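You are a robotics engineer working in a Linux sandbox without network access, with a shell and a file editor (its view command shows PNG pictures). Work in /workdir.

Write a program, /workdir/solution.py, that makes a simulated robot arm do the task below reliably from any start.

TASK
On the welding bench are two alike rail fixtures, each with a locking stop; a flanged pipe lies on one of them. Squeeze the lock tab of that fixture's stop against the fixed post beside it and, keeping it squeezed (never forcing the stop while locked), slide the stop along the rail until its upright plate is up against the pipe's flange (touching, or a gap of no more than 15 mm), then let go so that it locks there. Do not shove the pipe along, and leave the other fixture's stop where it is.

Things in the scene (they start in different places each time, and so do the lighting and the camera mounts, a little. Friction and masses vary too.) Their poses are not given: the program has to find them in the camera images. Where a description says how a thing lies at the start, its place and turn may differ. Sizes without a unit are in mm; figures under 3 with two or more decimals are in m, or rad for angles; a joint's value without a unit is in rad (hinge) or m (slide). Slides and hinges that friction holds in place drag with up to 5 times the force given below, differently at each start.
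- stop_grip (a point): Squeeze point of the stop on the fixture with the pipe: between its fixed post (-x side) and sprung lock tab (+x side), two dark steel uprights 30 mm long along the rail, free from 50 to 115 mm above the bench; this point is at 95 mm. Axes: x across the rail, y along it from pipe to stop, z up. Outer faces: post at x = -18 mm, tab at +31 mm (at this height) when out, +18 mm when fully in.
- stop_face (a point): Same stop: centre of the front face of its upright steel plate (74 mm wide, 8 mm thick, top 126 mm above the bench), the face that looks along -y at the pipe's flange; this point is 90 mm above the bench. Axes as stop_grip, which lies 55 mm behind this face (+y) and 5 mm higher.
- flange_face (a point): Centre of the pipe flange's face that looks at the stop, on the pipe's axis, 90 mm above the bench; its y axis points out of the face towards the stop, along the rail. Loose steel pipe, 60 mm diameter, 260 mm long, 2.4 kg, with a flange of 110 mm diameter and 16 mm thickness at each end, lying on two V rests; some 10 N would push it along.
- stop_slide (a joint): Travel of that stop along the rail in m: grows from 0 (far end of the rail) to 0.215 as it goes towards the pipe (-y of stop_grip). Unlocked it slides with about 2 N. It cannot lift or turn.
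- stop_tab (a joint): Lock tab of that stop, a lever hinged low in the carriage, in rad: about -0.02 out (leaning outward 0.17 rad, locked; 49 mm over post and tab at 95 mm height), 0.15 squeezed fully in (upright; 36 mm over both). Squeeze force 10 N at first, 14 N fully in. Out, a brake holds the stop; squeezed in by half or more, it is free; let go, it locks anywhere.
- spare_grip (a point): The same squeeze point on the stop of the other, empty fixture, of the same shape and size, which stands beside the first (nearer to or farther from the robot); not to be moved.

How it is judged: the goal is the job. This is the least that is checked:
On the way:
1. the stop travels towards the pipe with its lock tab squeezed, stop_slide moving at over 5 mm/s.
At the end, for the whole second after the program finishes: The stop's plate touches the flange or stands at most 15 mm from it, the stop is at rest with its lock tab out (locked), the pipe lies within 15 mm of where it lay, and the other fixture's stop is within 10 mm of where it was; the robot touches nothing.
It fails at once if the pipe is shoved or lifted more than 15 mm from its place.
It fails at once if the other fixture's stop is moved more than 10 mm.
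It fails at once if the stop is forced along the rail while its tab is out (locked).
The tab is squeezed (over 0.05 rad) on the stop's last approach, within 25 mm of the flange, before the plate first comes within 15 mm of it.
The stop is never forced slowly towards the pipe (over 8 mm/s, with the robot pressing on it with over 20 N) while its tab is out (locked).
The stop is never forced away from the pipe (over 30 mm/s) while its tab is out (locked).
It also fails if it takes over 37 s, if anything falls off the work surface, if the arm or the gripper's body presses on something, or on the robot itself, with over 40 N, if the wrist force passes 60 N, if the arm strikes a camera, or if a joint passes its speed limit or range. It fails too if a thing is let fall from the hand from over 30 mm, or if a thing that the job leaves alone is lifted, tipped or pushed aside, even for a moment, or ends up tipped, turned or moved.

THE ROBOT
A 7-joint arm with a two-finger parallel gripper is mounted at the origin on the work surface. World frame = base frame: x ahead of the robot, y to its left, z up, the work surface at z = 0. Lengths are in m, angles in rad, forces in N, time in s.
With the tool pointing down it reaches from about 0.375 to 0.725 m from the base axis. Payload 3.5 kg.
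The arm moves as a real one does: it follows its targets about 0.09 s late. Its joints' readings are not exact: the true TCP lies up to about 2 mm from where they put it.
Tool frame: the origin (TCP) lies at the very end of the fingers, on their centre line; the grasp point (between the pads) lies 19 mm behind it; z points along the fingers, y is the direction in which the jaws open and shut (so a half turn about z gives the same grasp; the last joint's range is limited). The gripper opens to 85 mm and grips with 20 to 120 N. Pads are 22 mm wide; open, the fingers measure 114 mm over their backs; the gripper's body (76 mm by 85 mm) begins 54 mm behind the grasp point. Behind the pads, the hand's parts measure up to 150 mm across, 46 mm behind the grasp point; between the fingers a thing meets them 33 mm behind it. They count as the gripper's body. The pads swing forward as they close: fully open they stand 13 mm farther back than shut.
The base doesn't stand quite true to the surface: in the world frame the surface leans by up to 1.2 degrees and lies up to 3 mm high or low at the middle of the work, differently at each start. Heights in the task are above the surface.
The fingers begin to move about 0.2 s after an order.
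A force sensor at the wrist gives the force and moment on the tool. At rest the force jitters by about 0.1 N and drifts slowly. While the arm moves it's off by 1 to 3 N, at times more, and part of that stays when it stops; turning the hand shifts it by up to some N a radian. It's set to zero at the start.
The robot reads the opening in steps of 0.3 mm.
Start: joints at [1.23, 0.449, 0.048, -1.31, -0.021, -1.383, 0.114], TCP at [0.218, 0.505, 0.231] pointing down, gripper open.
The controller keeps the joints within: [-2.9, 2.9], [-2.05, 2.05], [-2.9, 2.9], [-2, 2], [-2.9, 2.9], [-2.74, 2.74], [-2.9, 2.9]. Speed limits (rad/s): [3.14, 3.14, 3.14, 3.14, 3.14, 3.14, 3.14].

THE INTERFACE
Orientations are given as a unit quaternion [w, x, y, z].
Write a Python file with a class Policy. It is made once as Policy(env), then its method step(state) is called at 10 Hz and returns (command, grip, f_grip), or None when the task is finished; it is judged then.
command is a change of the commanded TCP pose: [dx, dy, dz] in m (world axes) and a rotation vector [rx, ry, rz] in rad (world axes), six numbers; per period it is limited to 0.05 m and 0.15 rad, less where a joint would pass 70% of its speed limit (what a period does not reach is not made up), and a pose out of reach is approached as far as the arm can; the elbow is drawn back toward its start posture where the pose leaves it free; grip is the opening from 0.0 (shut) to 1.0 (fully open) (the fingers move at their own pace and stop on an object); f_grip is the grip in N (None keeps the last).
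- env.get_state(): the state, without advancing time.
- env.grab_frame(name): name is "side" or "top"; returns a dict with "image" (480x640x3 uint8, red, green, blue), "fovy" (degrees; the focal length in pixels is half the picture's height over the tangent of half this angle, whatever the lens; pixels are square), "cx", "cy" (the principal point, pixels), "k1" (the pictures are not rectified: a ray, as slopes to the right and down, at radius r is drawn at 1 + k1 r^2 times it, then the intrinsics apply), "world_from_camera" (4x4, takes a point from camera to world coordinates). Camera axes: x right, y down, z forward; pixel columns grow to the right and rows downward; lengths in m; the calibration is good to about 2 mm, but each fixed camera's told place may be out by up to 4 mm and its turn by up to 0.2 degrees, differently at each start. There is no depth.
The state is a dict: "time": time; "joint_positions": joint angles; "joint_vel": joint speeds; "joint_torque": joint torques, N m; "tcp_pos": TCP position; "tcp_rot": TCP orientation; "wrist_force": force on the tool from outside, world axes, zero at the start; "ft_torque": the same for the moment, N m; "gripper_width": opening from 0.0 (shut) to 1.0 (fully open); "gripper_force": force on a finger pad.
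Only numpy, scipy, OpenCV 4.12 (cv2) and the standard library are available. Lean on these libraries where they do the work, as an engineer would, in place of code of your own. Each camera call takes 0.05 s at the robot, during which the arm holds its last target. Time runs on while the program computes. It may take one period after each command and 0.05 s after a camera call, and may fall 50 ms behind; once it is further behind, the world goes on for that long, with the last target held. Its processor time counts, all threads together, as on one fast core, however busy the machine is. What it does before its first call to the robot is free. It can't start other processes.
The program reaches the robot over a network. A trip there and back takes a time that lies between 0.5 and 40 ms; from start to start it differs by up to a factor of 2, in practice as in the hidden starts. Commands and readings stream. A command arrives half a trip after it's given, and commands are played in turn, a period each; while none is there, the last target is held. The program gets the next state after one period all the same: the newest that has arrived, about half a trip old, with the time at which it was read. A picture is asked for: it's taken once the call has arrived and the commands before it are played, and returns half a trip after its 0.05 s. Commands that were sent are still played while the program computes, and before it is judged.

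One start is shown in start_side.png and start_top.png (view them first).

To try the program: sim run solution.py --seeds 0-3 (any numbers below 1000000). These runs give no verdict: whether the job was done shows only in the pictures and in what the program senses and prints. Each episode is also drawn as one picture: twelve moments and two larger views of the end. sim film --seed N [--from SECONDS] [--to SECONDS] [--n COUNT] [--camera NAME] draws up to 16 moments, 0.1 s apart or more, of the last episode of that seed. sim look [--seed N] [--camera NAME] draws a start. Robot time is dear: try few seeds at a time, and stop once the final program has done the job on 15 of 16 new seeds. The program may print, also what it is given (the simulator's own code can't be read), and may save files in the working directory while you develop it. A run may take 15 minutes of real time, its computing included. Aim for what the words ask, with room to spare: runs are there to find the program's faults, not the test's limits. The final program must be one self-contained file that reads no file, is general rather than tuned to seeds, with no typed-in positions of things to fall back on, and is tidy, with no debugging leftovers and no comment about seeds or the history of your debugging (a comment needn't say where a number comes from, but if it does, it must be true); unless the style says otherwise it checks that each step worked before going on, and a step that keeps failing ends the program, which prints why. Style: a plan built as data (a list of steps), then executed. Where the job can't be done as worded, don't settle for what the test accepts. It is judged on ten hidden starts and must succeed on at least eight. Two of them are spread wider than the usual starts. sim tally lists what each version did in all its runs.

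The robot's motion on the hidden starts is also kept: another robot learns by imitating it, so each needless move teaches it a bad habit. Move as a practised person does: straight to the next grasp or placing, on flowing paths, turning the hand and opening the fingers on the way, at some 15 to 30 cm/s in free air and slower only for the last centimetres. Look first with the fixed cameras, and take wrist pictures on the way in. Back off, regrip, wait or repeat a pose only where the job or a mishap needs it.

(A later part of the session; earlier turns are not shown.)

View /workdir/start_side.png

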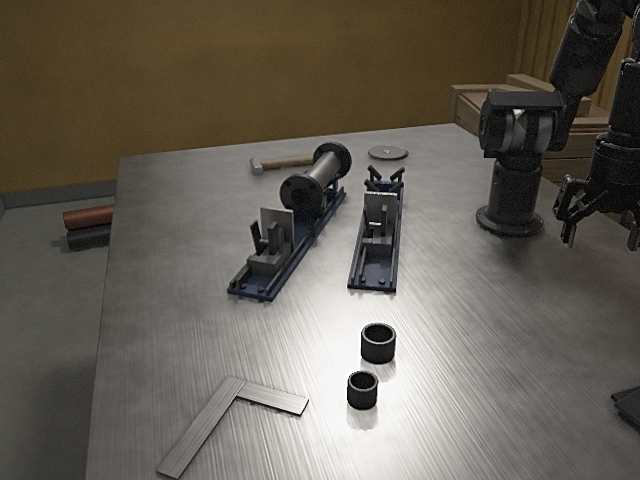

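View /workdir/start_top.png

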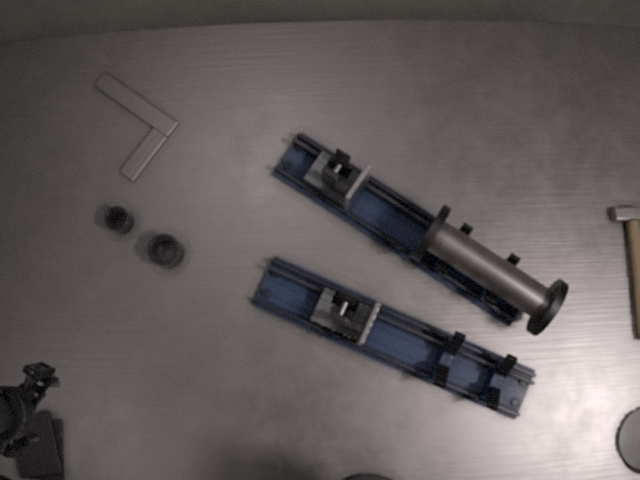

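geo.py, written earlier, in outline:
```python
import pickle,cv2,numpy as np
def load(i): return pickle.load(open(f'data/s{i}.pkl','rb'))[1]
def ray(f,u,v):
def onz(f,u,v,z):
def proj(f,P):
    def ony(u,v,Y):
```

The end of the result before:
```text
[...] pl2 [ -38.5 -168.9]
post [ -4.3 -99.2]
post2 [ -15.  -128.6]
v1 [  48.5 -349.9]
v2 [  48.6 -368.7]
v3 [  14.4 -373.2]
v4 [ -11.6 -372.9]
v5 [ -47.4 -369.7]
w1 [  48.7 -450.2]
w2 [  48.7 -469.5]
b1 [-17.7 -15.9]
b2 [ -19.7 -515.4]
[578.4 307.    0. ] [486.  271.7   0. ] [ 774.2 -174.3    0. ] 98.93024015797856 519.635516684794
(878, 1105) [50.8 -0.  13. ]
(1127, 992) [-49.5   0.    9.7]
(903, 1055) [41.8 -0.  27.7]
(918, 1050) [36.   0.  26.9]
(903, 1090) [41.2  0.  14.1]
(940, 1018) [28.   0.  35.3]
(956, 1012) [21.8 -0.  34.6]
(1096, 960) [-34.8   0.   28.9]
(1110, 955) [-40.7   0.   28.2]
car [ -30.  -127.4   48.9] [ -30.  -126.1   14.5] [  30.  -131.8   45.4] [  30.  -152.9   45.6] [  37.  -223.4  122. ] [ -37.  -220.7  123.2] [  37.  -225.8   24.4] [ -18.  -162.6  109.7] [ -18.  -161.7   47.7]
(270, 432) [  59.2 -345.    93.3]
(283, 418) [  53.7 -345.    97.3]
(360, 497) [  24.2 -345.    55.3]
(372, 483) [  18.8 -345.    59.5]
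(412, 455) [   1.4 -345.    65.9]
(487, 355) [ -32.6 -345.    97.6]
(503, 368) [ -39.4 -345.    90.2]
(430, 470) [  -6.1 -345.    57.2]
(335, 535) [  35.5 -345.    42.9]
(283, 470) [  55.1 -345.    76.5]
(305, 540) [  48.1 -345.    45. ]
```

```bash
cd /workdir; cat > vis.py <<'E'
import cv2
import numpy as np
from scipy.optimize import least_squares
from scipy.spatial import ConvexHull
from scipy.spatial.transform import Rotation

MM = 1e-3
D = dict(bw=48, bl=530, bh=12, ri=34, ro=40, rh=28, ki=21, ko=27, kh=35,
         cw=31, cb=47, ch=50, nx=12, ny=22, pz=30, pi=8, tt=6,
         v1=360, v2=460, vw=10, vxi=13, vzi=60, vxo=46, vzo=95, vt=8, pl=260)

class Solid:
    """A convex outline in (x, z), drawn out along y; all given in mm."""

    def __init__(self, outline, y0, y1, smooth=False):
        self.outline = np.array(outline, float) * MM
        self.y = np.array([y0, y1]) * MM
        self.smooth = smooth
        side = np.roll(self.outline, -1, 0) - self.outline
        normal = side[:, ::-1] * [1, -1] / np.linalg.norm(side, axis=1)[:, None]
        normal *= np.sign(normal[0] @ (self.outline[0] - self.outline.mean(0)))
        sides = np.c_[normal[:, 0], np.zeros(len(normal)), normal[:, 1], -(normal * self.outline).sum(1)]
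        self.planes = np.vstack([sides, [0, -1, 0, self.y[0]], [0, 1, 0, -self.y[1]]])

    def edges(self, eye):
        """End points of the edges that show from the eye."""
        front = self.planes @ np.r_[eye, 1] > 0
        n = len(self.outline)
        for i, (a, b) in enumerate(zip(self.outline, np.roll(self.outline, -1, 0))):
            here, before = front[i], front[(i - 1) % n]
            if here != before or (here and not self.smooth):
                yield (a[0], self.y[0], a[1]), (a[0], self.y[1], a[1])
            for y, cap in zip(self.y, front[n:]):
                if here or cap:
                    yield (a[0], y, a[1]), (b[0], y, b[1])

    def hides(self, eye, points):
        """Whether the solid stands between the eye and each of the points."""
        height = self.planes[:, :3] @ points.T + self.planes[:, 3:] + 0.2 * MM
        rate = (self.planes @ np.r_[eye, 1])[:, None] - height
        t = -height / rate
        enter = np.where(rate < 0, t, 0).max(0)
        leave = np.where(rate > 0, t, 1).min(0)
        return enter < leave


def box(x0, x1, y0, y1, z0, z1):
    return Solid([(x0, z0), (x1, z0), (x1, z1), (x0, z1)], y0, y1)


def cylinder(radius, y0, y1):
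    a = np.linspace(0, 2 * np.pi, 24, endpoint=False)
    return Solid(np.c_[radius * np.cos(a), 90 + radius * np.sin(a)], y0, y1, smooth=True)

def build(D):
    globals().update(D)
    RAIL = [box(-bw, bw, -bl, 0, 0, bh), box(ri, ro, -bl, 0, bh, rh), box(-ro, -ri, -bl, 0, bh, rh), box(ki, ko, -bl, 0, bh, kh)]
    t=vt*.707
    RAIL += [Solid([(s*vxi, vzi), (s*vxo, vzo), (s*(vxo+t), vzo-t), (s*(vxi+t), vzi-t)], -y-vw, -y+vw) for s in (-1, 1) for y in (v1, v2)]
    STOP = [box(-37, 37, -55, -47, pz, 126), box(-18, -pi, -15, 15, ch, 115),
            Solid([(23.3-tt, 50), (23.3, 50), (34.4, 115), (34.4-tt, 115)], -15, 15),
            box(-cw, nx, -47, cb, bh, ch), box(nx, cw, -47, -ny, bh, ch), box(nx, cw, ny, cb, bh, ch)]
    PIPE = [cylinder(55, -16, 0), cylinder(30, 16-pl, -16), cylinder(55, -pl, 16-pl)]
    return dict(rail=RAIL, stop=STOP, pipe=PIPE)
SHAPES = build(D)

class View:
    def __init__(self, frames):
        f = frames[0]
        self.image = np.mean([g["image"] for g in frames], 0, dtype=np.float32)
        self.focal = self.image.shape[0] / 2 / np.tan(np.radians(f["fovy"]) / 2)
        self.centre = np.array([f["cx"], f["cy"]])
        self.k1 = f["k1"]
        pose = np.asarray(f["world_from_camera"])
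        self.rot, self.eye = pose[:3, :3], pose[:3, 3]
        self.log = cv2.GaussianBlur(np.log(self.image + 15), (0, 0), 0.7)

    def project(self, points):
        p = (points - self.eye) @ self.rot
        slope = p[..., :2] / p[..., 2:]
        return self.centre + self.focal * slope * (1 + self.k1 * (slope ** 2).sum(-1, keepdims=True))

    def sample(self, pixels):
        return cv2.remap(self.log, pixels.astype(np.float32), None, cv2.INTER_LINEAR, borderMode=cv2.BORDER_REPLICATE)

    def contrast(self, pixels, normals):
        return np.linalg.norm(self.sample(pixels + 0.7 * normals) - self.sample(pixels - 0.7 * normals), axis=-1)

    def edge_pixels(self, points, tangents):
        pixels = self.project(points)
        along = self.project(points + MM * tangents) - pixels
        return pixels, along[..., ::-1] * [1, -1] / np.linalg.norm(along, axis=-1, keepdims=True)


def find_rails(top):
    cell = 5 * MM
    half = 140
    centre = top.eye - top.rot[:, 2] * top.eye[2] / top.rot[2, 2]
    axis = np.arange(-half, half + 1) * cell
    gx, gy = np.meshgrid(axis, axis, indexing="ij")
    pixels = top.project(np.dstack([gx + centre[0], gy + centre[1], np.full_like(gx, 12 * MM)]))
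    log = top.sample(pixels)
    blue = log[..., 2] - log[..., 0]
    inside = ((pixels > 0) & (pixels < top.image.shape[1::-1])).all(-1)
    blue = np.clip((blue - np.median(blue[inside]) - 0.08) / 0.12, 0, 1) * inside
    blue = blue.astype(np.float32)
    found = []
    for _ in range(2):
        best = (-np.inf,)
        for yaw in np.arange(-90, 90, 2.0):
            turn = cv2.getRotationMatrix2D((half, half), -yaw, 1)
            turned = cv2.warpAffine(blue, turn, blue.shape)
            score = 2 * cv2.blur(turned, (107, 19)) - 25/19*cv2.blur(turned, (107, 25))
            _, value, _, at = cv2.minMaxLoc(score)
            if value > best[0]:
                best = value, yaw, cv2.invertAffineTransform(turn) @ np.r_[at, 1]
        value, yaw, at = best
        cv2.fillConvexPoly(blue, cv2.boxPoints((tuple(at), (125, 23), -yaw)).round().astype(np.int32), 0)
        found.append((value, np.r_[centre[:2] + (at[::-1] - half) * cell, np.radians(yaw)]))
    return found
E
cat > t1.py <<'E'
from vis import *;from geo import load
import time
ims=[]
for i in range(12):
    v=View(load(i)['top']);t=time.time();r=find_rails(v);print(i,time.time()-t,r)
    im=v.image[:,:,::-1].astype(np.uint8).copy()
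    for _,(x,y,a) in r:
        R=Rotation.from_euler('z',a).as_matrix()
        P=np.array([[-.048,-.265,.012],[.048,-.265,.012],[.048,.265,.012],[-.048,.265,.012]])@R.T+[x,y,0]
        cv2.polylines(im,[v.project(P).round().astype(np.int32)],True,(0,255,0))
    ims.append(im)
cv2.imwrite('a.png',np.vstack([np.hstack(ims[i*3:i*3+3]) for i in range(4)]))
E
python3 t1.py
```

View /workdir/a.png

```text
0 0.1073603630065918 [(0.7047106623649597, array([0.6, 0. , 0.4])), (0.3779500126838684, array([0.5, 0.1, 0.4]))]
1 0.10624241828918457 [(0.6710966229438782, array([0.5, 0. , 0. ])), (0.47751396894454956, array([ 0.6, -0.1,  0. ]))]
2 0.10551238059997559 [(0.6783744692802429, array([0.6, 0. , 0.1])), (0.3797127306461334, array([ 0.4, -0. , -0. ]))]
3 0.10579419136047363 [(0.668029248714447, array([ 0.5, -0.1, -0. ])), (0.5024336576461792, array([ 0.7, -0.1,  0.1]))]
4 0.10558557510375977 [(0.6994324326515198, array([ 0.7, -0.1, -0.1])), (0.42772161960601807, array([ 0.6, -0. ,  0. ]))]
5 0.1052393913269043 [(0.6777563095092773, array([ 0.4,  0.1, -0.3])), (0.5009587407112122, array([ 0.7, -0. ,  0.1]))]
6 0.10479950904846191 [(0.6501221060752869, array([0.7, 0.1, 0.3])), (0.37532439827919006, array([0.5, 0. , 0.4]))]
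7 0.10672593116760254 [(0.6982730031013489, array([ 0.8, -0. ,  0.2])), (0.45898836851119995, array([0.5, 0. , 0.1]))]
8 0.10226082801818848 [(0.6910161972045898, array([ 0.8, -0.1, -0.4])), (0.34995710849761963, array([0.4, 0.1, 0.5]))]
9 0.1020212173461914 [(0.6769453287124634, array([ 0.4,  0. , -0. ])), (0.5206772685050964, array([ 0.6, -0.2, -0.6]))]
10 0.10590505599975586 [(0.613993763923645, array([ 0.4, -0. , -0. ])), (0.4819148778915405, array([ 0.6, -0.1, -0.2]))]
11 0.10431718826293945 [(0.7270479202270508, array([ 0.8, -0.1, -0.3])), (0.49963510036468506, array([ 0.5, -0.1, -0.6]))]
```

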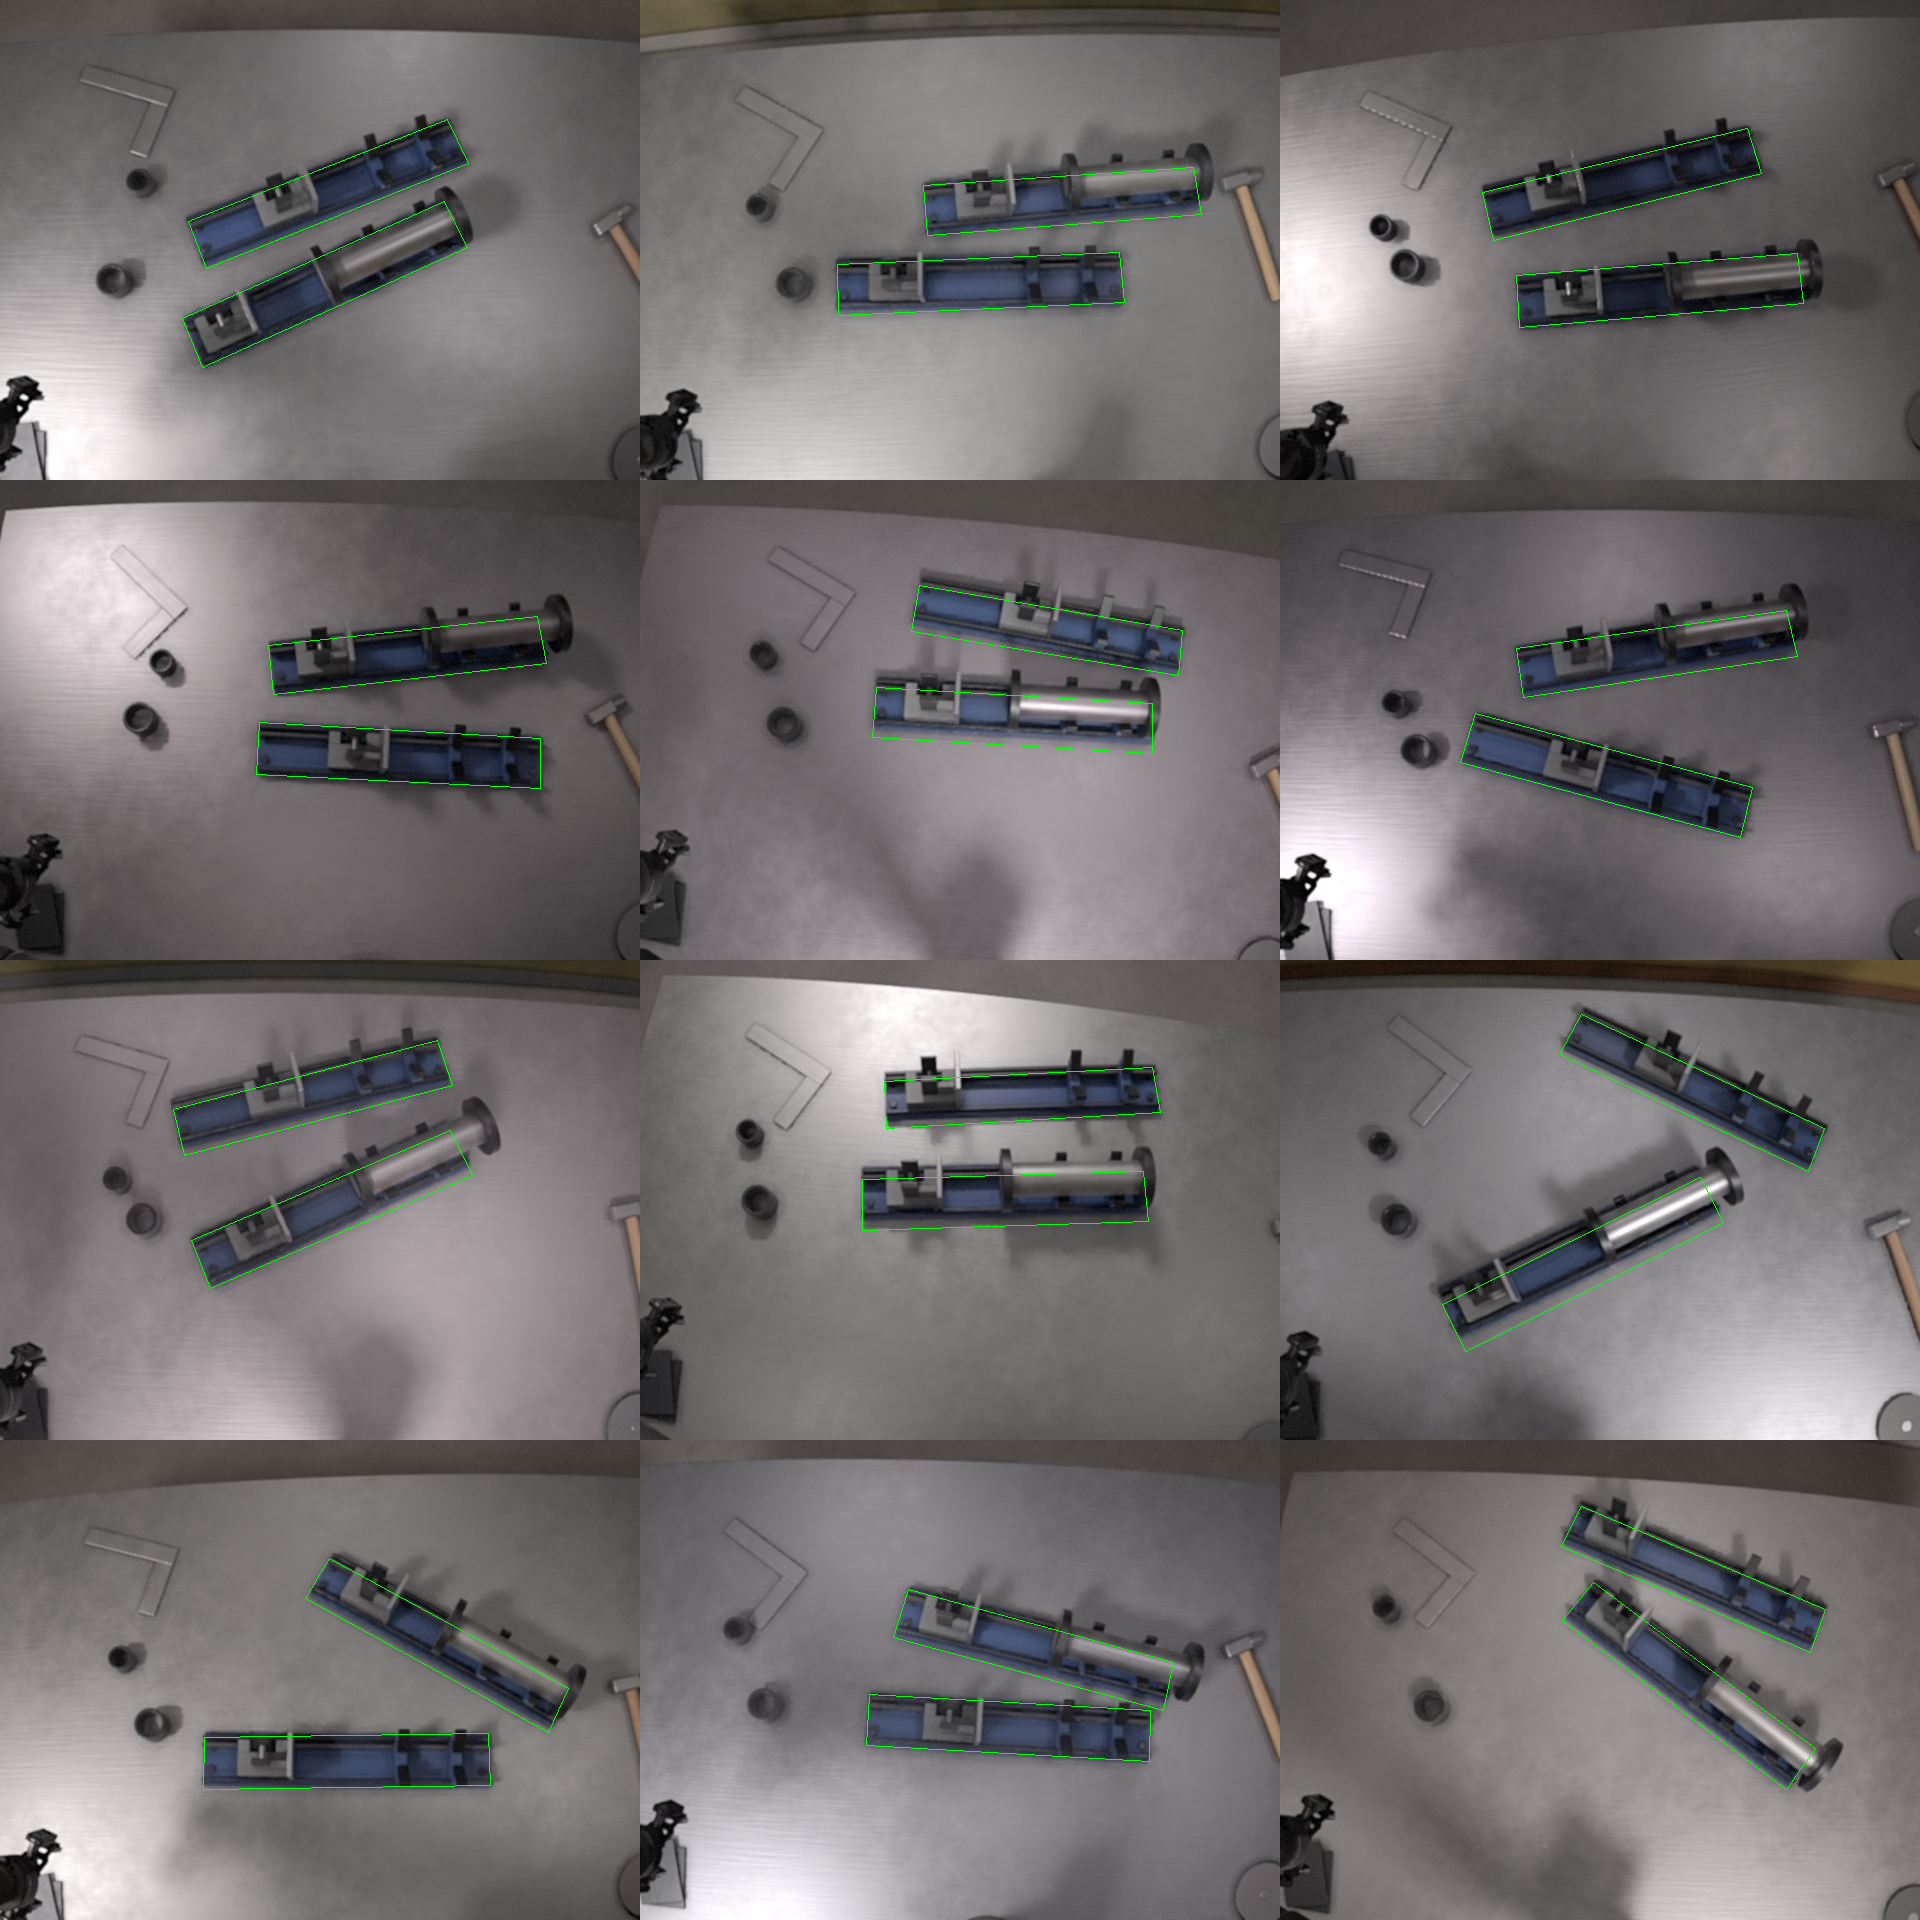

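```bash
cd /workdir; python3 - <<'E'
s=open('vis.py').read()
s=s[:s.index('def find_rails')]
s+='''
def find_rails(top):
    """Rough (x, y, yaw) of the centres of the two dark blue rails, from the picture laid flat on the bench."""
    cell, half = 6 * MM, 110
    centre = top.eye - top.rot[:, 2] * top.eye[2] / top.rot[2, 2]
    axis = np.arange(-half, half + 1) * cell
    gx, gy = np.meshgrid(axis + centre[0], axis + centre[1], indexing="ij")
    pixels = top.project(np.dstack([gx, gy, np.full_like(gx, 15 * MM)]))
    inside = ((pixels > 0) & (pixels < top.image.shape[1::-1])).all(-1)
    log = top.sample(pixels)
    blue = log[..., 2] - log[..., 0]
    blue = np.clip((blue - np.median(blue[inside]) - 0.08) / 0.12, 0, 1)
    dark = cv2.morphologyEx(log[..., 0], cv2.MORPH_BLACKHAT, np.ones((31, 31), np.uint8))
    mask = ((blue + np.clip((dark - 0.25) / 0.3, 0, 1)) * inside / 2).astype(np.float32)
    found = []
    for _ in range(2):
        best = (-np.inf,)
        for yaw in np.arange(-90, 90, 2.0):
            turn = cv2.getRotationMatrix2D((half, half), -yaw, 1)
            turned = cv2.warpAffine(mask, turn, mask.shape)
            score = 2 * cv2.blur(turned, (89, 17)) - 1.3 * cv2.blur(turned, (93, 21))
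            _, value, _, at = cv2.minMaxLoc(score)
            if value > best[0]:
                best = value, yaw, cv2.invertAffineTransform(turn) @ np.r_[at, 1]
        value, yaw, at = best
        cv2.fillConvexPoly(mask, cv2.boxPoints((tuple(at), (100, 19), -yaw)).round().astype(np.int32), 0)
        found.append((value, np.r_[centre[:2] + (at[::-1] - half) * cell, np.radians(yaw)]))
    return found


def turn_z(a):
    return np.array([[np.cos(a), -np.sin(a), 0], [np.sin(a), np.cos(a), 0], [0, 0, 1]])


def visible_edges(eye, body, bodies):
    """Points and tangents, in its own frame, along the edges of a body (shape, rot, pos) that the eye sees."""
    shape, rot, pos = body
    ends = np.array([e for solid in SHAPES[shape] for e in solid.edges((eye - pos) @ rot)])
    span = ends[:, 1] - ends[:, 0]
    length = np.linalg.norm(span, axis=1)
    count = np.ceil(length / np.where(length > 0.1, 20 * MM, 6 * MM)).astype(int)
    edge = np.repeat(np.arange(len(ends)), count)
    share = np.concatenate([(np.arange(n) + 0.5) / n for n in count])
    points = ends[edge, 0] + share[:, None] * span[edge]
    tangents = (span / length[:, None])[edge]
    for other, r, p in bodies:
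        local = (points @ rot.T + pos - p) @ r
        hidden = np.any([solid.hides((eye - p) @ r, local) for solid in SHAPES[other]], 0)
        points, tangents = points[~hidden], tangents[~hidden]
    return points, tangents


def match(views, shape, rots, spots, others=()):
    """For each trial pose of a shape, how well its edges lie on edges in the pictures."""
    body = shape, rots[len(rots) // 2], spots[len(spots) // 2]
    score = 0
    for view in views:
        points, tangents = visible_edges(view.eye, body, [body, *others])
        back = np.swapaxes(rots, 1, 2)
        pixels, normals = view.edge_pixels(points @ back + spots[:, None], tangents @ back)
        score = score + np.minimum(view.contrast(pixels, normals), 0.35).mean(1)
    return score / len(views)


class Scene:
    """p: surface (height, two leans), two fixtures (x, y, yaw, stop), flange, two picture shifts."""
    def __init__(s,p,loaded): s.p=p; s.loaded=loaded
    def bodies(s,p=None):
        p=s.p if p is None else p
        lean=Rotation.from_rotvec([p[1],p[2],0]).as_matrix()
        out=[]
        for i in range(2):
            x,y,a,g=p[3+4*i:7+4*i]
            rot=lean@turn_z(a); pos=lean@np.array([x-.55,y,0])+[.55,0,p[0]]
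            out+=[('rail',rot,pos),('stop',rot,pos+g*rot[:,1])]
            if i==s.loaded: pipe=('pipe',rot,pos+p[11]*rot[:,1])
        return out+[pipe]

def coarse(views, verbose=False):
    top=views[0]
    p=np.zeros(16); ps=[]
    for i,(val,(x,y,a)) in enumerate(find_rails(top)):
        c=np.array([x,y,0])
        dx,da=[g.ravel() for g in np.meshgrid(np.arange(-14,15,2)*MM,np.radians(np.arange(-2.4,2.5,.4)))]
        rots=Rotation.from_euler('z',a+da).as_matrix()
        spots=c+rots[:,:,0]*dx[:,None]+rots[:,:,1]*.265
        k=match([top],'rail',rots,spots).argmax(); rot,pos=rots[k],spots[k]; a+=da[k]
        def along(shape,lo,hi,vs):
            t=np.arange(lo,hi)[::2]*MM
            sc=match(vs,shape,rot[None],pos+t[:,None]*rot[:,1])
            j=sc.argmax()
            if verbose: print(' ',shape,'%.0f %.3f 2nd %.3f med %.3f'%(t[j]*1e3,sc[j],sc[abs(t-t[j])>.012].max(),np.median(sc)),end='')
            return t[j],sc[j]-np.median(sc)
        if verbose: print('\\n   %.2f dx %.0f da %.1f'%(val,dx[k]*1e3,np.degrees(da[k])),end='')
        pos=pos+along('rail',-40,40,[top])[0]*rot[:,1]
        p[3+4*i:7+4*i]=pos[0],pos[1],a,along('stop',-290,-30,views)[0]
        ps.append(along('pipe',-360,-190,views))
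    loaded=int(ps[1][1]>ps[0][1]); p[11]=ps[loaded][0]
    return Scene(p,loaded)

def measure(sc,views,reach):
    bodies=sc.bodies(); obs=[]
    off=np.arange(-reach,reach+.01,.25)
    for j,view in enumerate(views):
        for b,body in enumerate(bodies):
            pts,tan=visible_edges(view.eye,body,bodies)
            if len(pts)==0: continue
            pix,nor=view.edge_pixels(pts@body[1].T+body[2],tan@body[1].T)
            pix=pix+sc.p[12+2*j:14+2*j]
            c=view.contrast(pix[:,None]+off[:,None]*nor[:,None],nor[:,None])
            peak=np.zeros_like(c); peak[:,1:-1]=c[:,1:-1]*((c[:,1:-1]>=c[:,2:])&(c[:,1:-1]>=c[:,:-2]))
            k=(peak*np.exp(-.5*(off/(.6*reach))**2)).argmax(1)
            st=peak[np.arange(len(k)),k]; ok=st>.06
            obs.append((j,b,pts[ok],nor[ok],((pix*nor).sum(1)+off[k])[ok],np.sqrt(np.minimum(st[ok]/.3,1)),ok.mean()))
    return obs
def resid(sc,views,obs,p):
    bodies=sc.bodies(p)
    return [w*(((views[j].project(pts@bodies[b][1].T+bodies[b][2])+p[12+2*j:14+2*j])*nor).sum(1)-tg) for j,b,pts,nor,tg,w,_ in obs]
def refine(sc,views,reaches=(4,3,2,2)):
    for reach in reaches:
        obs=measure(sc,views,reach)
        def f(p):
            r=np.concatenate(resid(sc,views,obs,p)); r=r/(1+(r/.7)**2)**.25
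            return np.r_[r, p[:3]/[.002,.012,.012]*1.5, p[12:]/1.5*1.5]
        sc.p=least_squares(f,sc.p,x_scale='jac',max_nfev=3).x
    sc.obs=obs
    return sc
'''
open('vis.py','w').write(s)
E
cat > t2.py <<'E'
from vis import *;from geo import load
import time,pickle,sys
def draw(sc,views,k=3):
    out=[]
    for j,v in enumerate(views):
        B=sc.bodies(); P=np.vstack([v.project(visible_edges(v.eye,b,B)[0]@b[1].T+b[2]) for b in B])+sc.p[12+2*j:14+2*j]
        w,h=[(360,300),(300,230)][j]; c=(P.min(0)+P.max(0))/2; o=np.round(c-[w/2,h/2])
        M=np.array([[k,0,-o[0]*k],[0,k,-o[1]*k]],float)
        im=cv2.warpAffine((255*(v.image[:,:,::-1]/255)**.7).astype(np.uint8),M,(w*k,300*k),flags=cv2.INTER_CUBIC)
        for q in (P-o)*k: cv2.circle(im,tuple((q*16).astype(int)),12,(0,255,0),-1,cv2.LINE_AA,4)
        out.append(im)
    return np.hstack(out)
if __name__=='__main__':
  S={}
  for i in range(12):
    f=load(i);t=time.time();views=[View(f['top']),View(f['side'])];sc=coarse(views,True);t1=time.time();p0=sc.p.copy();refine(sc,views)
    print('\n',i,sc.loaded,'%.2f %.2f'%(t1-t,time.time()-t1),(sc.p-p0)[:12]*1e3,sc.p[12:],np.concatenate(resid(sc,views,sc.obs,sc.p)).std())
    cv2.imwrite(f'data/f{i}.png',draw(sc,views)); S[i]=(sc.p,sc.loaded)
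  pickle.dump(S,open('data/fits.pkl','wb'))
  cv2.imwrite('a.png',np.vstack([cv2.imread(f'data/f{i}.png') for i in (0,5)]))
E
OMP_NUM_THREADS=1 python3 t2.py
```

View /workdir/a.png

```text

   0.76 dx 4 da -1.2  rail 0 0.224 2nd 0.151 med 0.141  stop -176 0.174 2nd 0.138 med 0.113  pipe -192 0.114 2nd 0.108 med 0.071
   0.56 dx 6 da 0.8  rail -2 0.180 2nd 0.161 med 0.141  stop -60 0.163 2nd 0.141 med 0.113  pipe -254 0.176 2nd 0.148 med 0.093
 0 1 0.18 0.18 [-0.6  4.6 -3.  -2.5 -3.6  6.5  1.  -1.4 -3.2 -7.8 -3.1  0.8] [-1.4 -0.3  1.3  1.1] 0.7987067513167602

   0.74 dx 2 da 0.8  rail 0 0.207 2nd 0.164 med 0.136  stop -110 0.165 2nd 0.131 med 0.103  pipe -210 0.075 2nd 0.075 med 0.062
   0.51 dx 10 da 0.8  rail 2 0.151 2nd 0.132 med 0.119  stop -106 0.201 2nd 0.131 med 0.110  pipe -256 0.213 2nd 0.169 med 0.094
 1 1 0.17 0.18 [-3.3  1.7 10.4 -1.2 -4.9  1.3 -0.3 -2.3 -5.9  0.9  0.2 -1.4] [-2.9  0.2 -0.7 -0.5] 0.7424951755209831

   0.75 dx 6 da 0.8  rail -2 0.242 2nd 0.169 med 0.156  stop -128 0.237 2nd 0.150 med 0.118  pipe -192 0.083 2nd 0.081 med 0.057
   0.52 dx 6 da -0.8  rail 0 0.188 2nd 0.169 med 0.151  stop -96 0.227 2nd 0.142 med 0.117  pipe -268 0.166 2nd 0.159 med 0.090
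 2 1 0.16 0.18 [-2.6 12.5 -7.5 -1.3 -0.2  4.9 -0.  -0.7  0.9 -4.7 -1.8 -2.6] [-0.2 -0.3 -0.2  1.7] 0.7708153259075491

   0.76 dx 2 da 0.4  rail 4 0.247 2nd 0.184 med 0.164  stop -176 0.237 2nd 0.159 med 0.134  pipe -192 0.137 2nd 0.131 med 0.090
   0.60 dx 14 da 2.4  rail 2 0.172 2nd 0.141 med 0.137  stop -96 0.205 2nd 0.139 med 0.118  pipe -284 0.178 2nd 0.159 med 0.101
 3 1 0.17 0.20 [ -2.9   6.8 -12.3   1.7   0.5  -1.6   0.4  -3.4   1.9  23.    1.4   1.2] [ 1.3 -0.2  0.3 -1. ] 0.7535177097337659

   0.66 dx 6 da 0.8  rail 2 0.198 2nd 0.148 med 0.136  stop -212 0.166 2nd 0.124 med 0.096  pipe -196 0.084 2nd 0.081 med 0.059
   0.46 dx 6 da -0.0  rail 0 0.189 2nd 0.171 med 0.150  stop -106 0.194 2nd 0.121 med 0.101  pipe -248 0.215 2nd 0.150 med 0.080
 4 1 0.17 0.20 [-1.2 -1.3 14.4 -0.3  1.2 -3.6 -1.  -4.2  1.   1.9  0.8  0.6] [ 0.9 -0.9 -1.7  0.1] 0.7408231565179473

   0.73 dx 6 da -0.0  rail 0 0.235 2nd 0.187 med 0.157  stop -200 0.240 2nd 0.186 med 0.132  pipe -200 0.104 2nd 0.100 med 0.073
   0.54 dx 4 da 1.6  rail 0 0.187 2nd 0.158 med 0.150  stop -116 0.180 2nd 0.134 med 0.113  pipe -264 0.151 2nd 0.124 med 0.098
 5 1 0.16 0.18 [-4.6 12.  -4.8 -2.3 -1.9  2.9  0.5  2.  -4.1  2.4  1.9  0.1] [-1.8 -0.6 -0.3  0.4] 0.7646669333681867

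   0.69 dx 4 da 0.8  rail 0 0.184 2nd 0.131 med 0.113  stop -190 0.211 2nd 0.131 med 0.101  pipe -202 0.091 2nd 0.087 med 0.054
   0.50 dx -2 da -0.8  rail -4 0.151 2nd 0.122 med 0.114  stop -112 0.206 2nd 0.121 med 0.102  pipe -306 0.232 2nd 0.155 med 0.092
 6 1 0.15 0.19 [-0.9  1.7  9.7 -0.4 -0.5 -1.6  0.3 -2.5  0.2  6.4 -2.5 -1.4] [-0.1 -0.3  0.  -0. ] 0.7156755618937621

   0.74 dx 8 da -1.2  rail 4 0.262 2nd 0.191 med 0.174  stop -88 0.197 2nd 0.165 med 0.118  pipe -192 0.086 2nd 0.085 med 0.055
   0.56 dx 14 da 2.4  rail 0 0.176 2nd 0.150 med 0.132  stop -96 0.210 2nd 0.143 med 0.103  pipe -252 0.179 2nd 0.140 med 0.088
 7 1 0.16 0.18 [-2.3 11.6  3.7  4.6 -5.3 -0.   2.1  0.3 -4.4 17.   2.8  1.2] [-2.2  1.4  0.6 -0.5] 0.7964023171763337

   0.73 dx 6 da -1.2  rail -2 0.241 2nd 0.190 med 0.165  stop -188 0.216 2nd 0.137 med 0.094  pipe -198 0.104 2nd 0.092 med 0.055
   0.49 dx 2 da 1.2  rail -2 0.213 2nd 0.198 med 0.179  stop -78 0.185 2nd 0.136 med 0.110  pipe -294 0.236 2nd 0.150 med 0.093
 8 1 0.15 0.18 [-1.4  0.9  9.3 -0.9 -0.2  1.7  0.2 -1.6 -1.7 -0.7  2.8  0.7] [-0.2 -0.6  0.1 -1.3] 0.7145142277504705

   0.77 dx 2 da 0.4  rail 0 0.232 2nd 0.167 med 0.139  stop -106 0.207 2nd 0.151 med 0.110  pipe -212 0.092 2nd 0.090 med 0.072
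   0.56 dx 6 da 1.6  rail 2 0.172 2nd 0.138 med 0.126  stop -102 0.169 2nd 0.130 med 0.106  pipe -254 0.204 2nd 0.173 med 0.094
 9 1 0.16 0.19 [-3.  -0.3 15.3 -2.9  0.9  7.8 -4.7  0.3 -0.2  5.7 -0.6 -0.4] [ 0.6 -0.  -0.   1.2] 0.7601325348040272

   0.72 dx 4 da -0.4  rail -2 0.198 2nd 0.138 med 0.123  stop -152 0.164 2nd 0.113 med 0.093  pipe -210 0.088 2nd 0.082 med 0.061
   0.51 dx 10 da 1.2  rail 2 0.176 2nd 0.154 med 0.132  stop -88 0.142 2nd 0.100 med 0.076  pipe -288 0.182 2nd 0.157 med 0.085
 10 1 0.17 0.19 [-1.5  7.5  4.9 -6.8 -0.4  5.8  0.2 -5.6  0.2  3.2  0.1  1. ] [ 0.  -2.2 -0.7  1.3] 0.7366255410284673

   0.73 dx 6 da -0.8  rail -2 0.223 2nd 0.174 med 0.150  stop -86 0.166 2nd 0.137 med 0.082  pipe -196 0.077 2nd 0.066 med 0.054
   0.55 dx 8 da -1.6  rail -2 0.156 2nd 0.138 med 0.126  stop -82 0.147 2nd 0.112 med 0.092  pipe -272 0.152 2nd 0.146 med 0.084
 11 1 0.17 0.19 [-2.1 -4.6 -4.   0.5 -0.   2.4 -0.3 -1.5  0.7  9.4  1.9  1.4] [-0.1  0.6 -0.1 -0.2] 0.7752881676015866
```

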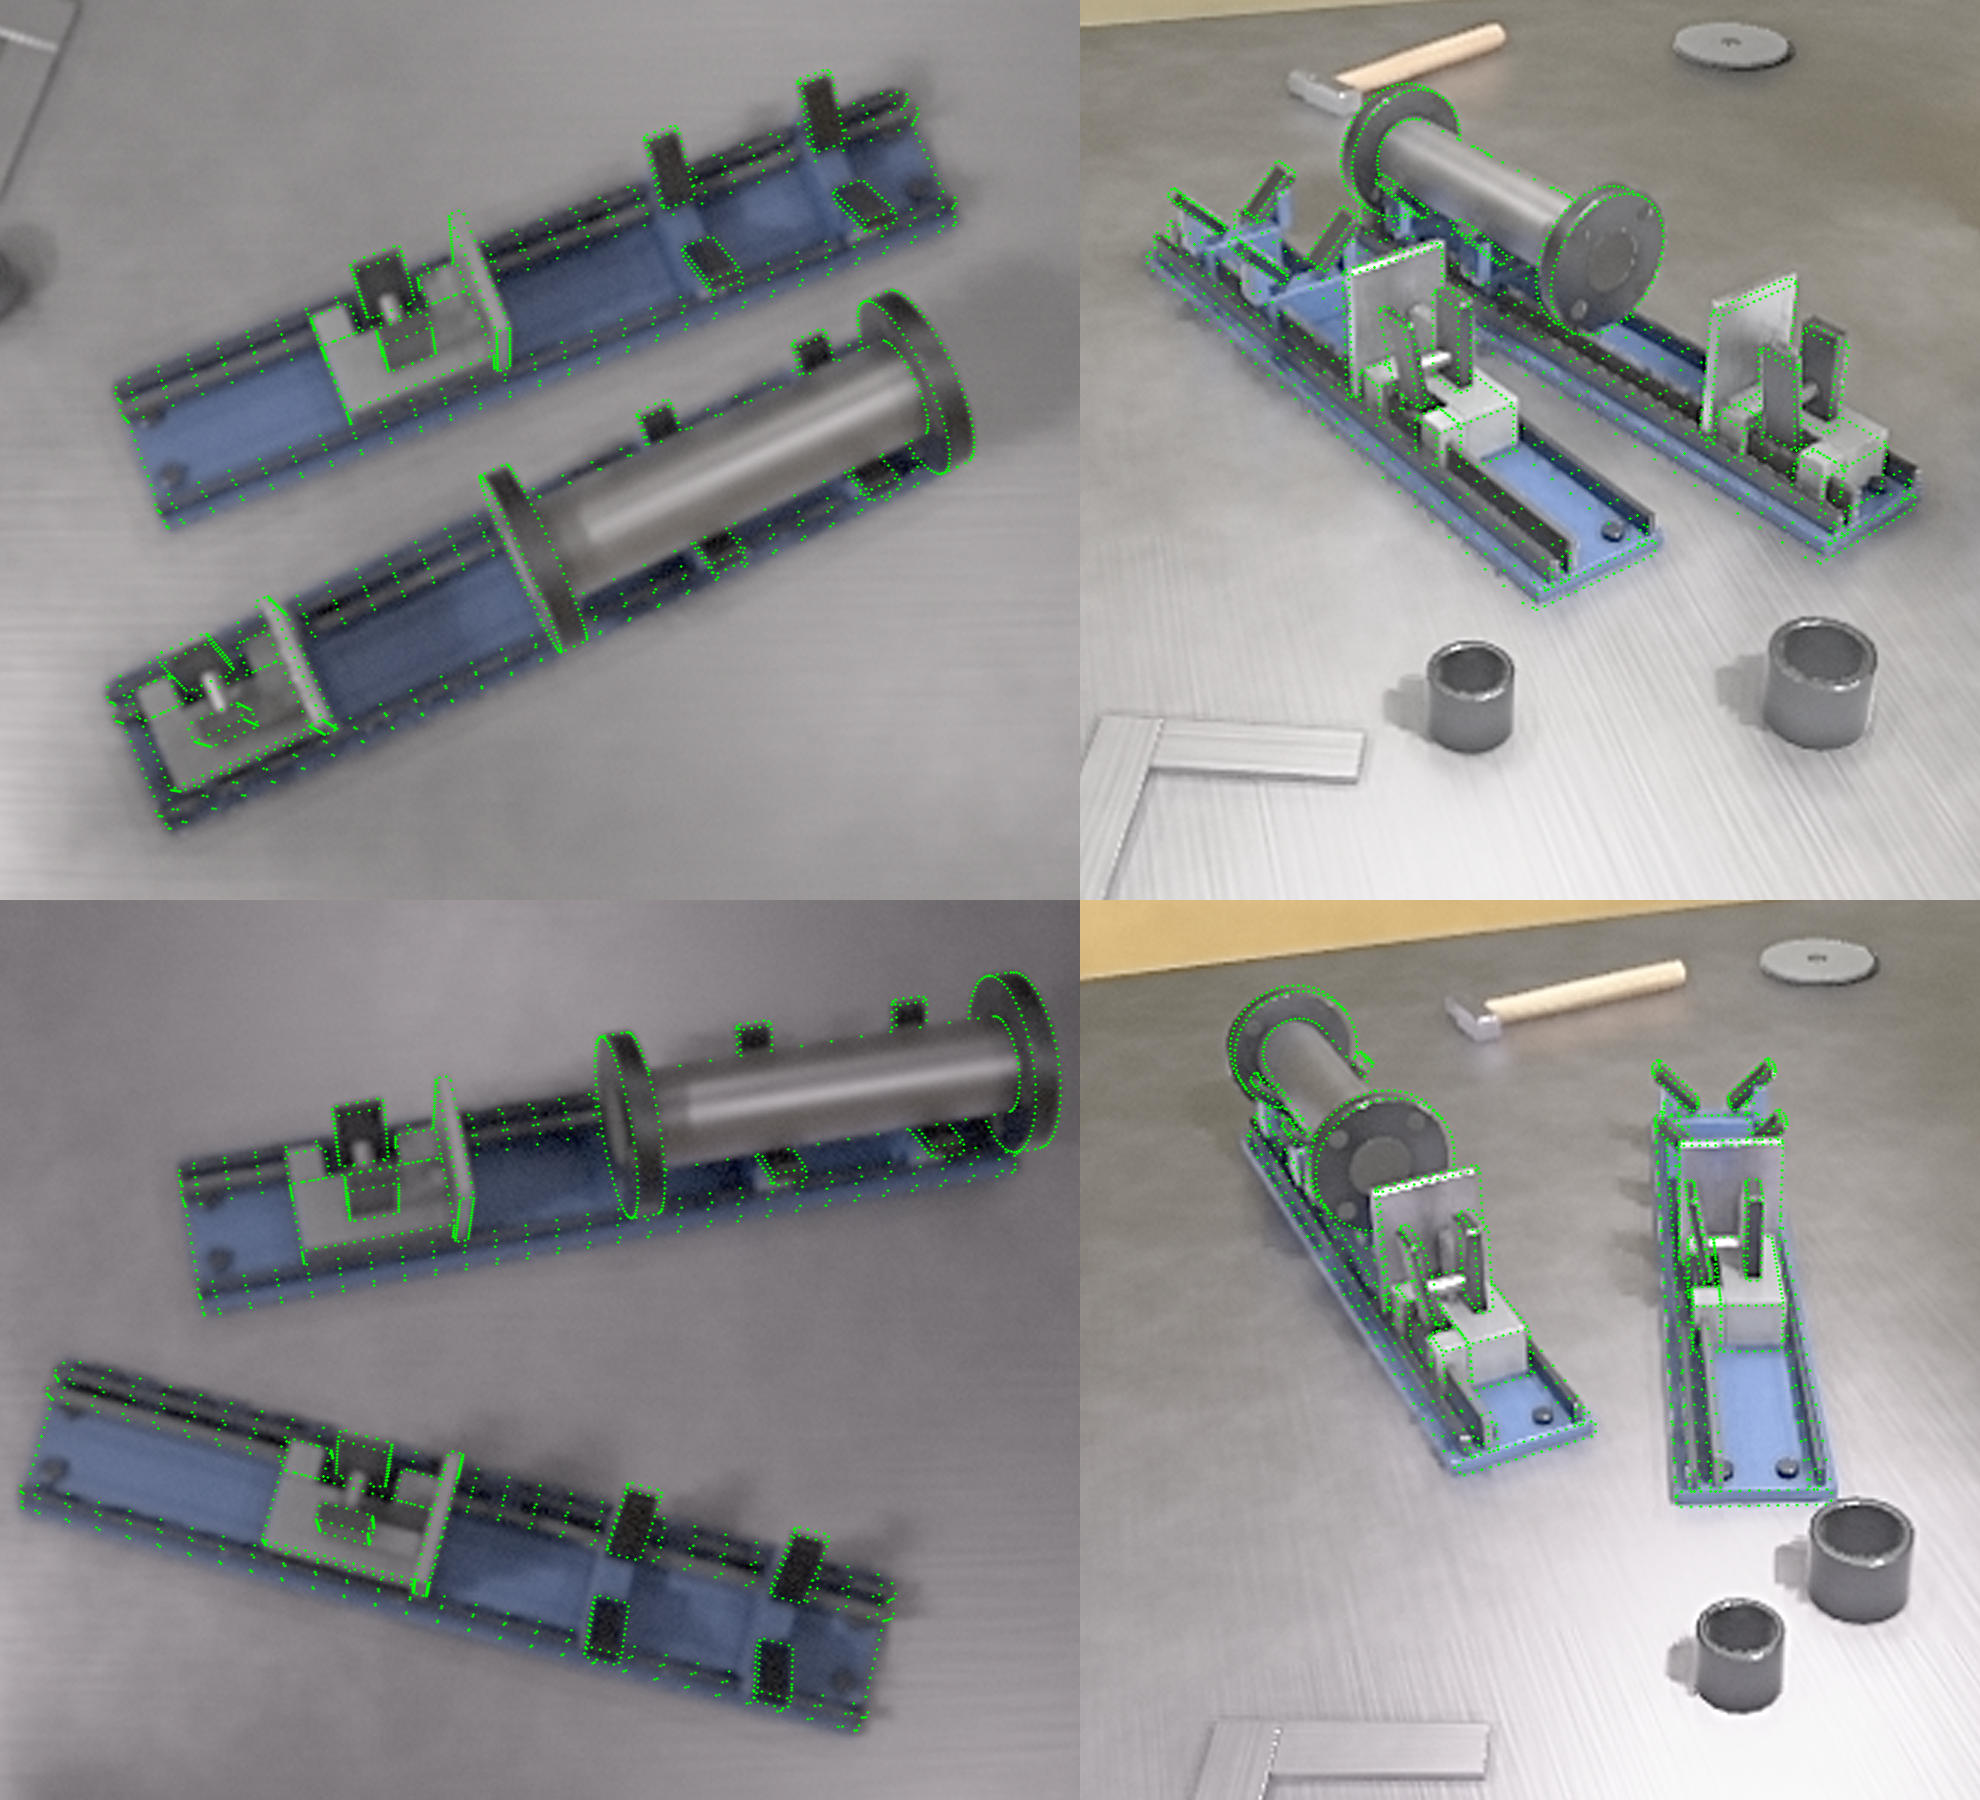

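```bash
cd /workdir; cat > cal.py <<'E'
import vis,copy,pickle
from vis import *;from geo import load
V={i:[View(load(i)['top']),View(load(i)['side'])] for i in range(12)}
S={i:Scene(*v) for i,v in pickle.load(open('data/fits.pkl','rb')).items()}
Dn=dict(vis.D); keys=[k for k in Dn if k not in('ch',)]
for it in range(6):
    vis.SHAPES=build(Dn); alts=[build({**Dn,k:Dn[k]+.1}) for k in keys]
    H=np.eye(len(keys))*.5; g=np.zeros(len(keys)); rs=[]
    for i,sc in S.items():
        views=V[i]; refine(sc,views,(3,2)); obs=measure(sc,views,2); B=sc.bodies()
        r=np.concatenate(resid(sc,views,obs,sc.p))
        Jp=np.array([(np.concatenate(resid(sc,views,obs,sc.p+1e-5*e))-r)/1e-5 for e in np.eye(16)]).T
        Jd=[]
        for j,b,pts,nor,tg,w,_ in obs:
            shape,rot,pos=B[b]; eye=(views[j].eye-pos)@rot
            def ends(SH):
                out=[]
                for a,o in zip(SH[shape],vis.SHAPES[shape]):
                    a=copy.copy(a);a.planes=o.planes;out+=list(a.edges(eye))
                return np.array(out)
            E=ends(vis.SHAPES); sp=E[:,1]-E[:,0]
            t=np.clip(((pts[:,None]-E[:,0])*sp).sum(-1)/(sp*sp).sum(-1),0,1)
            k=np.linalg.norm(E[:,0]+t[...,None]*sp-pts[:,None],axis=-1).argmin(1); t=t[np.arange(len(k)),k][:,None]
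            f=lambda P:(views[j].project(P@rot.T+pos)*nor).sum(1)*w
            Jd.append(np.array([(f(A[k,0]*(1-t)+A[k,1]*t)-f(pts))/.1 for A in map(ends,alts)]).T)
        W=(1+(r/.7)**2)**-.5; Jd=np.vstack(Jd)*W[:,None];Jp=Jp*W[:,None];rw=r*W
        Hp=Jp.T@Jp+np.diag(np.r_[(1.5/np.array([.002,.012,.012]))**2,np.zeros(9),np.ones(4)])
        X=np.linalg.solve(Hp,Jp.T@Jd); H+=Jd.T@Jd-Jd.T@Jp@X; g+=Jd.T@rw; rs.append(r.std())
    d=-np.linalg.solve(H,g)*1.5
    for k,x in zip(keys,d): Dn[k]=round(Dn[k]+float(np.clip(x,-2,2)),1)
    print(np.mean(rs),Dn,np.mean([s.p[0] for s in S.values()])*1e3,np.mean([s.p[12:] for s in S.values()],0))
E
OMP_NUM_THREADS=1 python3 cal.py
```

```text
0.7429384020727157 {'bw': 48.2, 'bl': 529.6, 'bh': 12.0, 'ri': 34.1, 'ro': 40.1, 'rh': 27.8, 'ki': 20.9, 'ko': 27.0, 'kh': 35.8, 'cw': 31.7, 'cb': 46.0, 'ch': 50, 'nx': 11.3, 'ny': 22.7, 'pz': 30.1, 'pi': 7.4, 'tt': 5.5, 'v1': 359.7, 'v2': 459.5, 'vw': 9.3, 'vxi': 12.8, 'vzi': 59.1, 'vxo': 45.5, 'vzo': 93.4, 'vt': 7.5, 'pl': 259.9} -2.431365217473438 [-0.2 -0.3 -0.3  0.1]
0.7151507097041231 {'bw': 48.5, 'bl': 529.5, 'bh': 12.1, 'ri': 34.3, 'ro': 40.4, 'rh': 27.7, 'ki': 20.7, 'ko': 27.0, 'kh': 36.7, 'cw': 32.0, 'cb': 45.9, 'ch': 50, 'nx': 10.9, 'ny': 23.1, 'pz': 30.0, 'pi': 7.1, 'tt': 5.1, 'v1': 359.7, 'v2': 459.6, 'vw': 9.2, 'vxi': 12.6, 'vzi': 58.9, 'vxo': 45.0, 'vzo': 91.9, 'vt': 7.3, 'pl': 259.9} -1.9388960250597658 [-0.  -0.3 -0.4  0.2]
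0.6977980169894563 {'bw': 48.7, 'bl': 529.2, 'bh': 12.3, 'ri': 34.5, 'ro': 40.8, 'rh': 27.7, 'ki': 20.5, 'ko': 27.1, 'kh': 37.8, 'cw': 32.1, 'cb': 45.8, 'ch': 50, 'nx': 10.7, 'ny': 23.3, 'pz': 29.7, 'pi': 7.0, 'tt': 5.0, 'v1': 359.7, 'v2': 459.7, 'vw': 9.2, 'vxi': 12.4, 'vzi': 58.8, 'vxo': 44.5, 'vzo': 90.8, 'vt': 7.3, 'pl': 259.9} -2.030179841478439 [ 0.1 -0.2 -0.4  0. ]
0.683741302731942 {'bw': 48.9, 'bl': 528.9, 'bh': 12.6, 'ri': 34.7, 'ro': 41.2, 'rh': 27.8, 'ki': 20.2, 'ko': 27.2, 'kh': 38.5, 'cw': 32.2, 'cb': 45.8, 'ch': 50, 'nx': 10.6, 'ny': 23.4, 'pz': 29.5, 'pi': 6.9, 'tt': 5.0, 'v1': 359.7, 'v2': 459.7, 'vw': 9.2, 'vxi': 12.3, 'vzi': 58.8, 'vxo': 44.0, 'vzo': 90.2, 'vt': 7.5, 'pl': 259.8} -1.910200355268508 [ 0.2 -0.2 -0.4  0. ]
0.6734624871881381 {'bw': 49.0, 'bl': 528.8, 'bh': 12.8, 'ri': 35.0, 'ro': 41.5, 'rh': 28.1, 'ki': 20.1, 'ko': 27.3, 'kh': 38.8, 'cw': 32.2, 'cb': 45.8, 'ch': 50, 'nx': 10.6, 'ny': 23.4, 'pz': 29.4, 'pi': 6.9, 'tt': 4.9, 'v1': 359.7, 'v2': 459.7, 'vw': 9.2, 'vxi': 12.2, 'vzi': 58.7, 'vxo': 43.5, 'vzo': 90.1, 'vt': 7.9, 'pl': 259.8} -1.784463678360041 [ 0.2 -0.2 -0.5  0. ]
0.6625183654337449 {'bw': 49.1, 'bl': 528.6, 'bh': 13.1, 'ri': 35.3, 'ro': 41.8, 'rh': 28.4, 'ki': 20.0, 'ko': 27.3, 'kh': 39.0, 'cw': 32.2, 'cb': 45.8, 'ch': 50, 'nx': 10.7, 'ny': 23.4, 'pz': 29.5, 'pi': 6.8, 'tt': 4.8, 'v1': 359.7, 'v2': 459.6, 'vw': 9.2, 'vxi': 12.2, 'vzi': 58.6, 'vxo': 43.2, 'vzo': 90.1, 'vt': 8.2, 'pl': 259.7} -1.7658738890599943 [ 0.1 -0.1 -0.5  0. ]
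```

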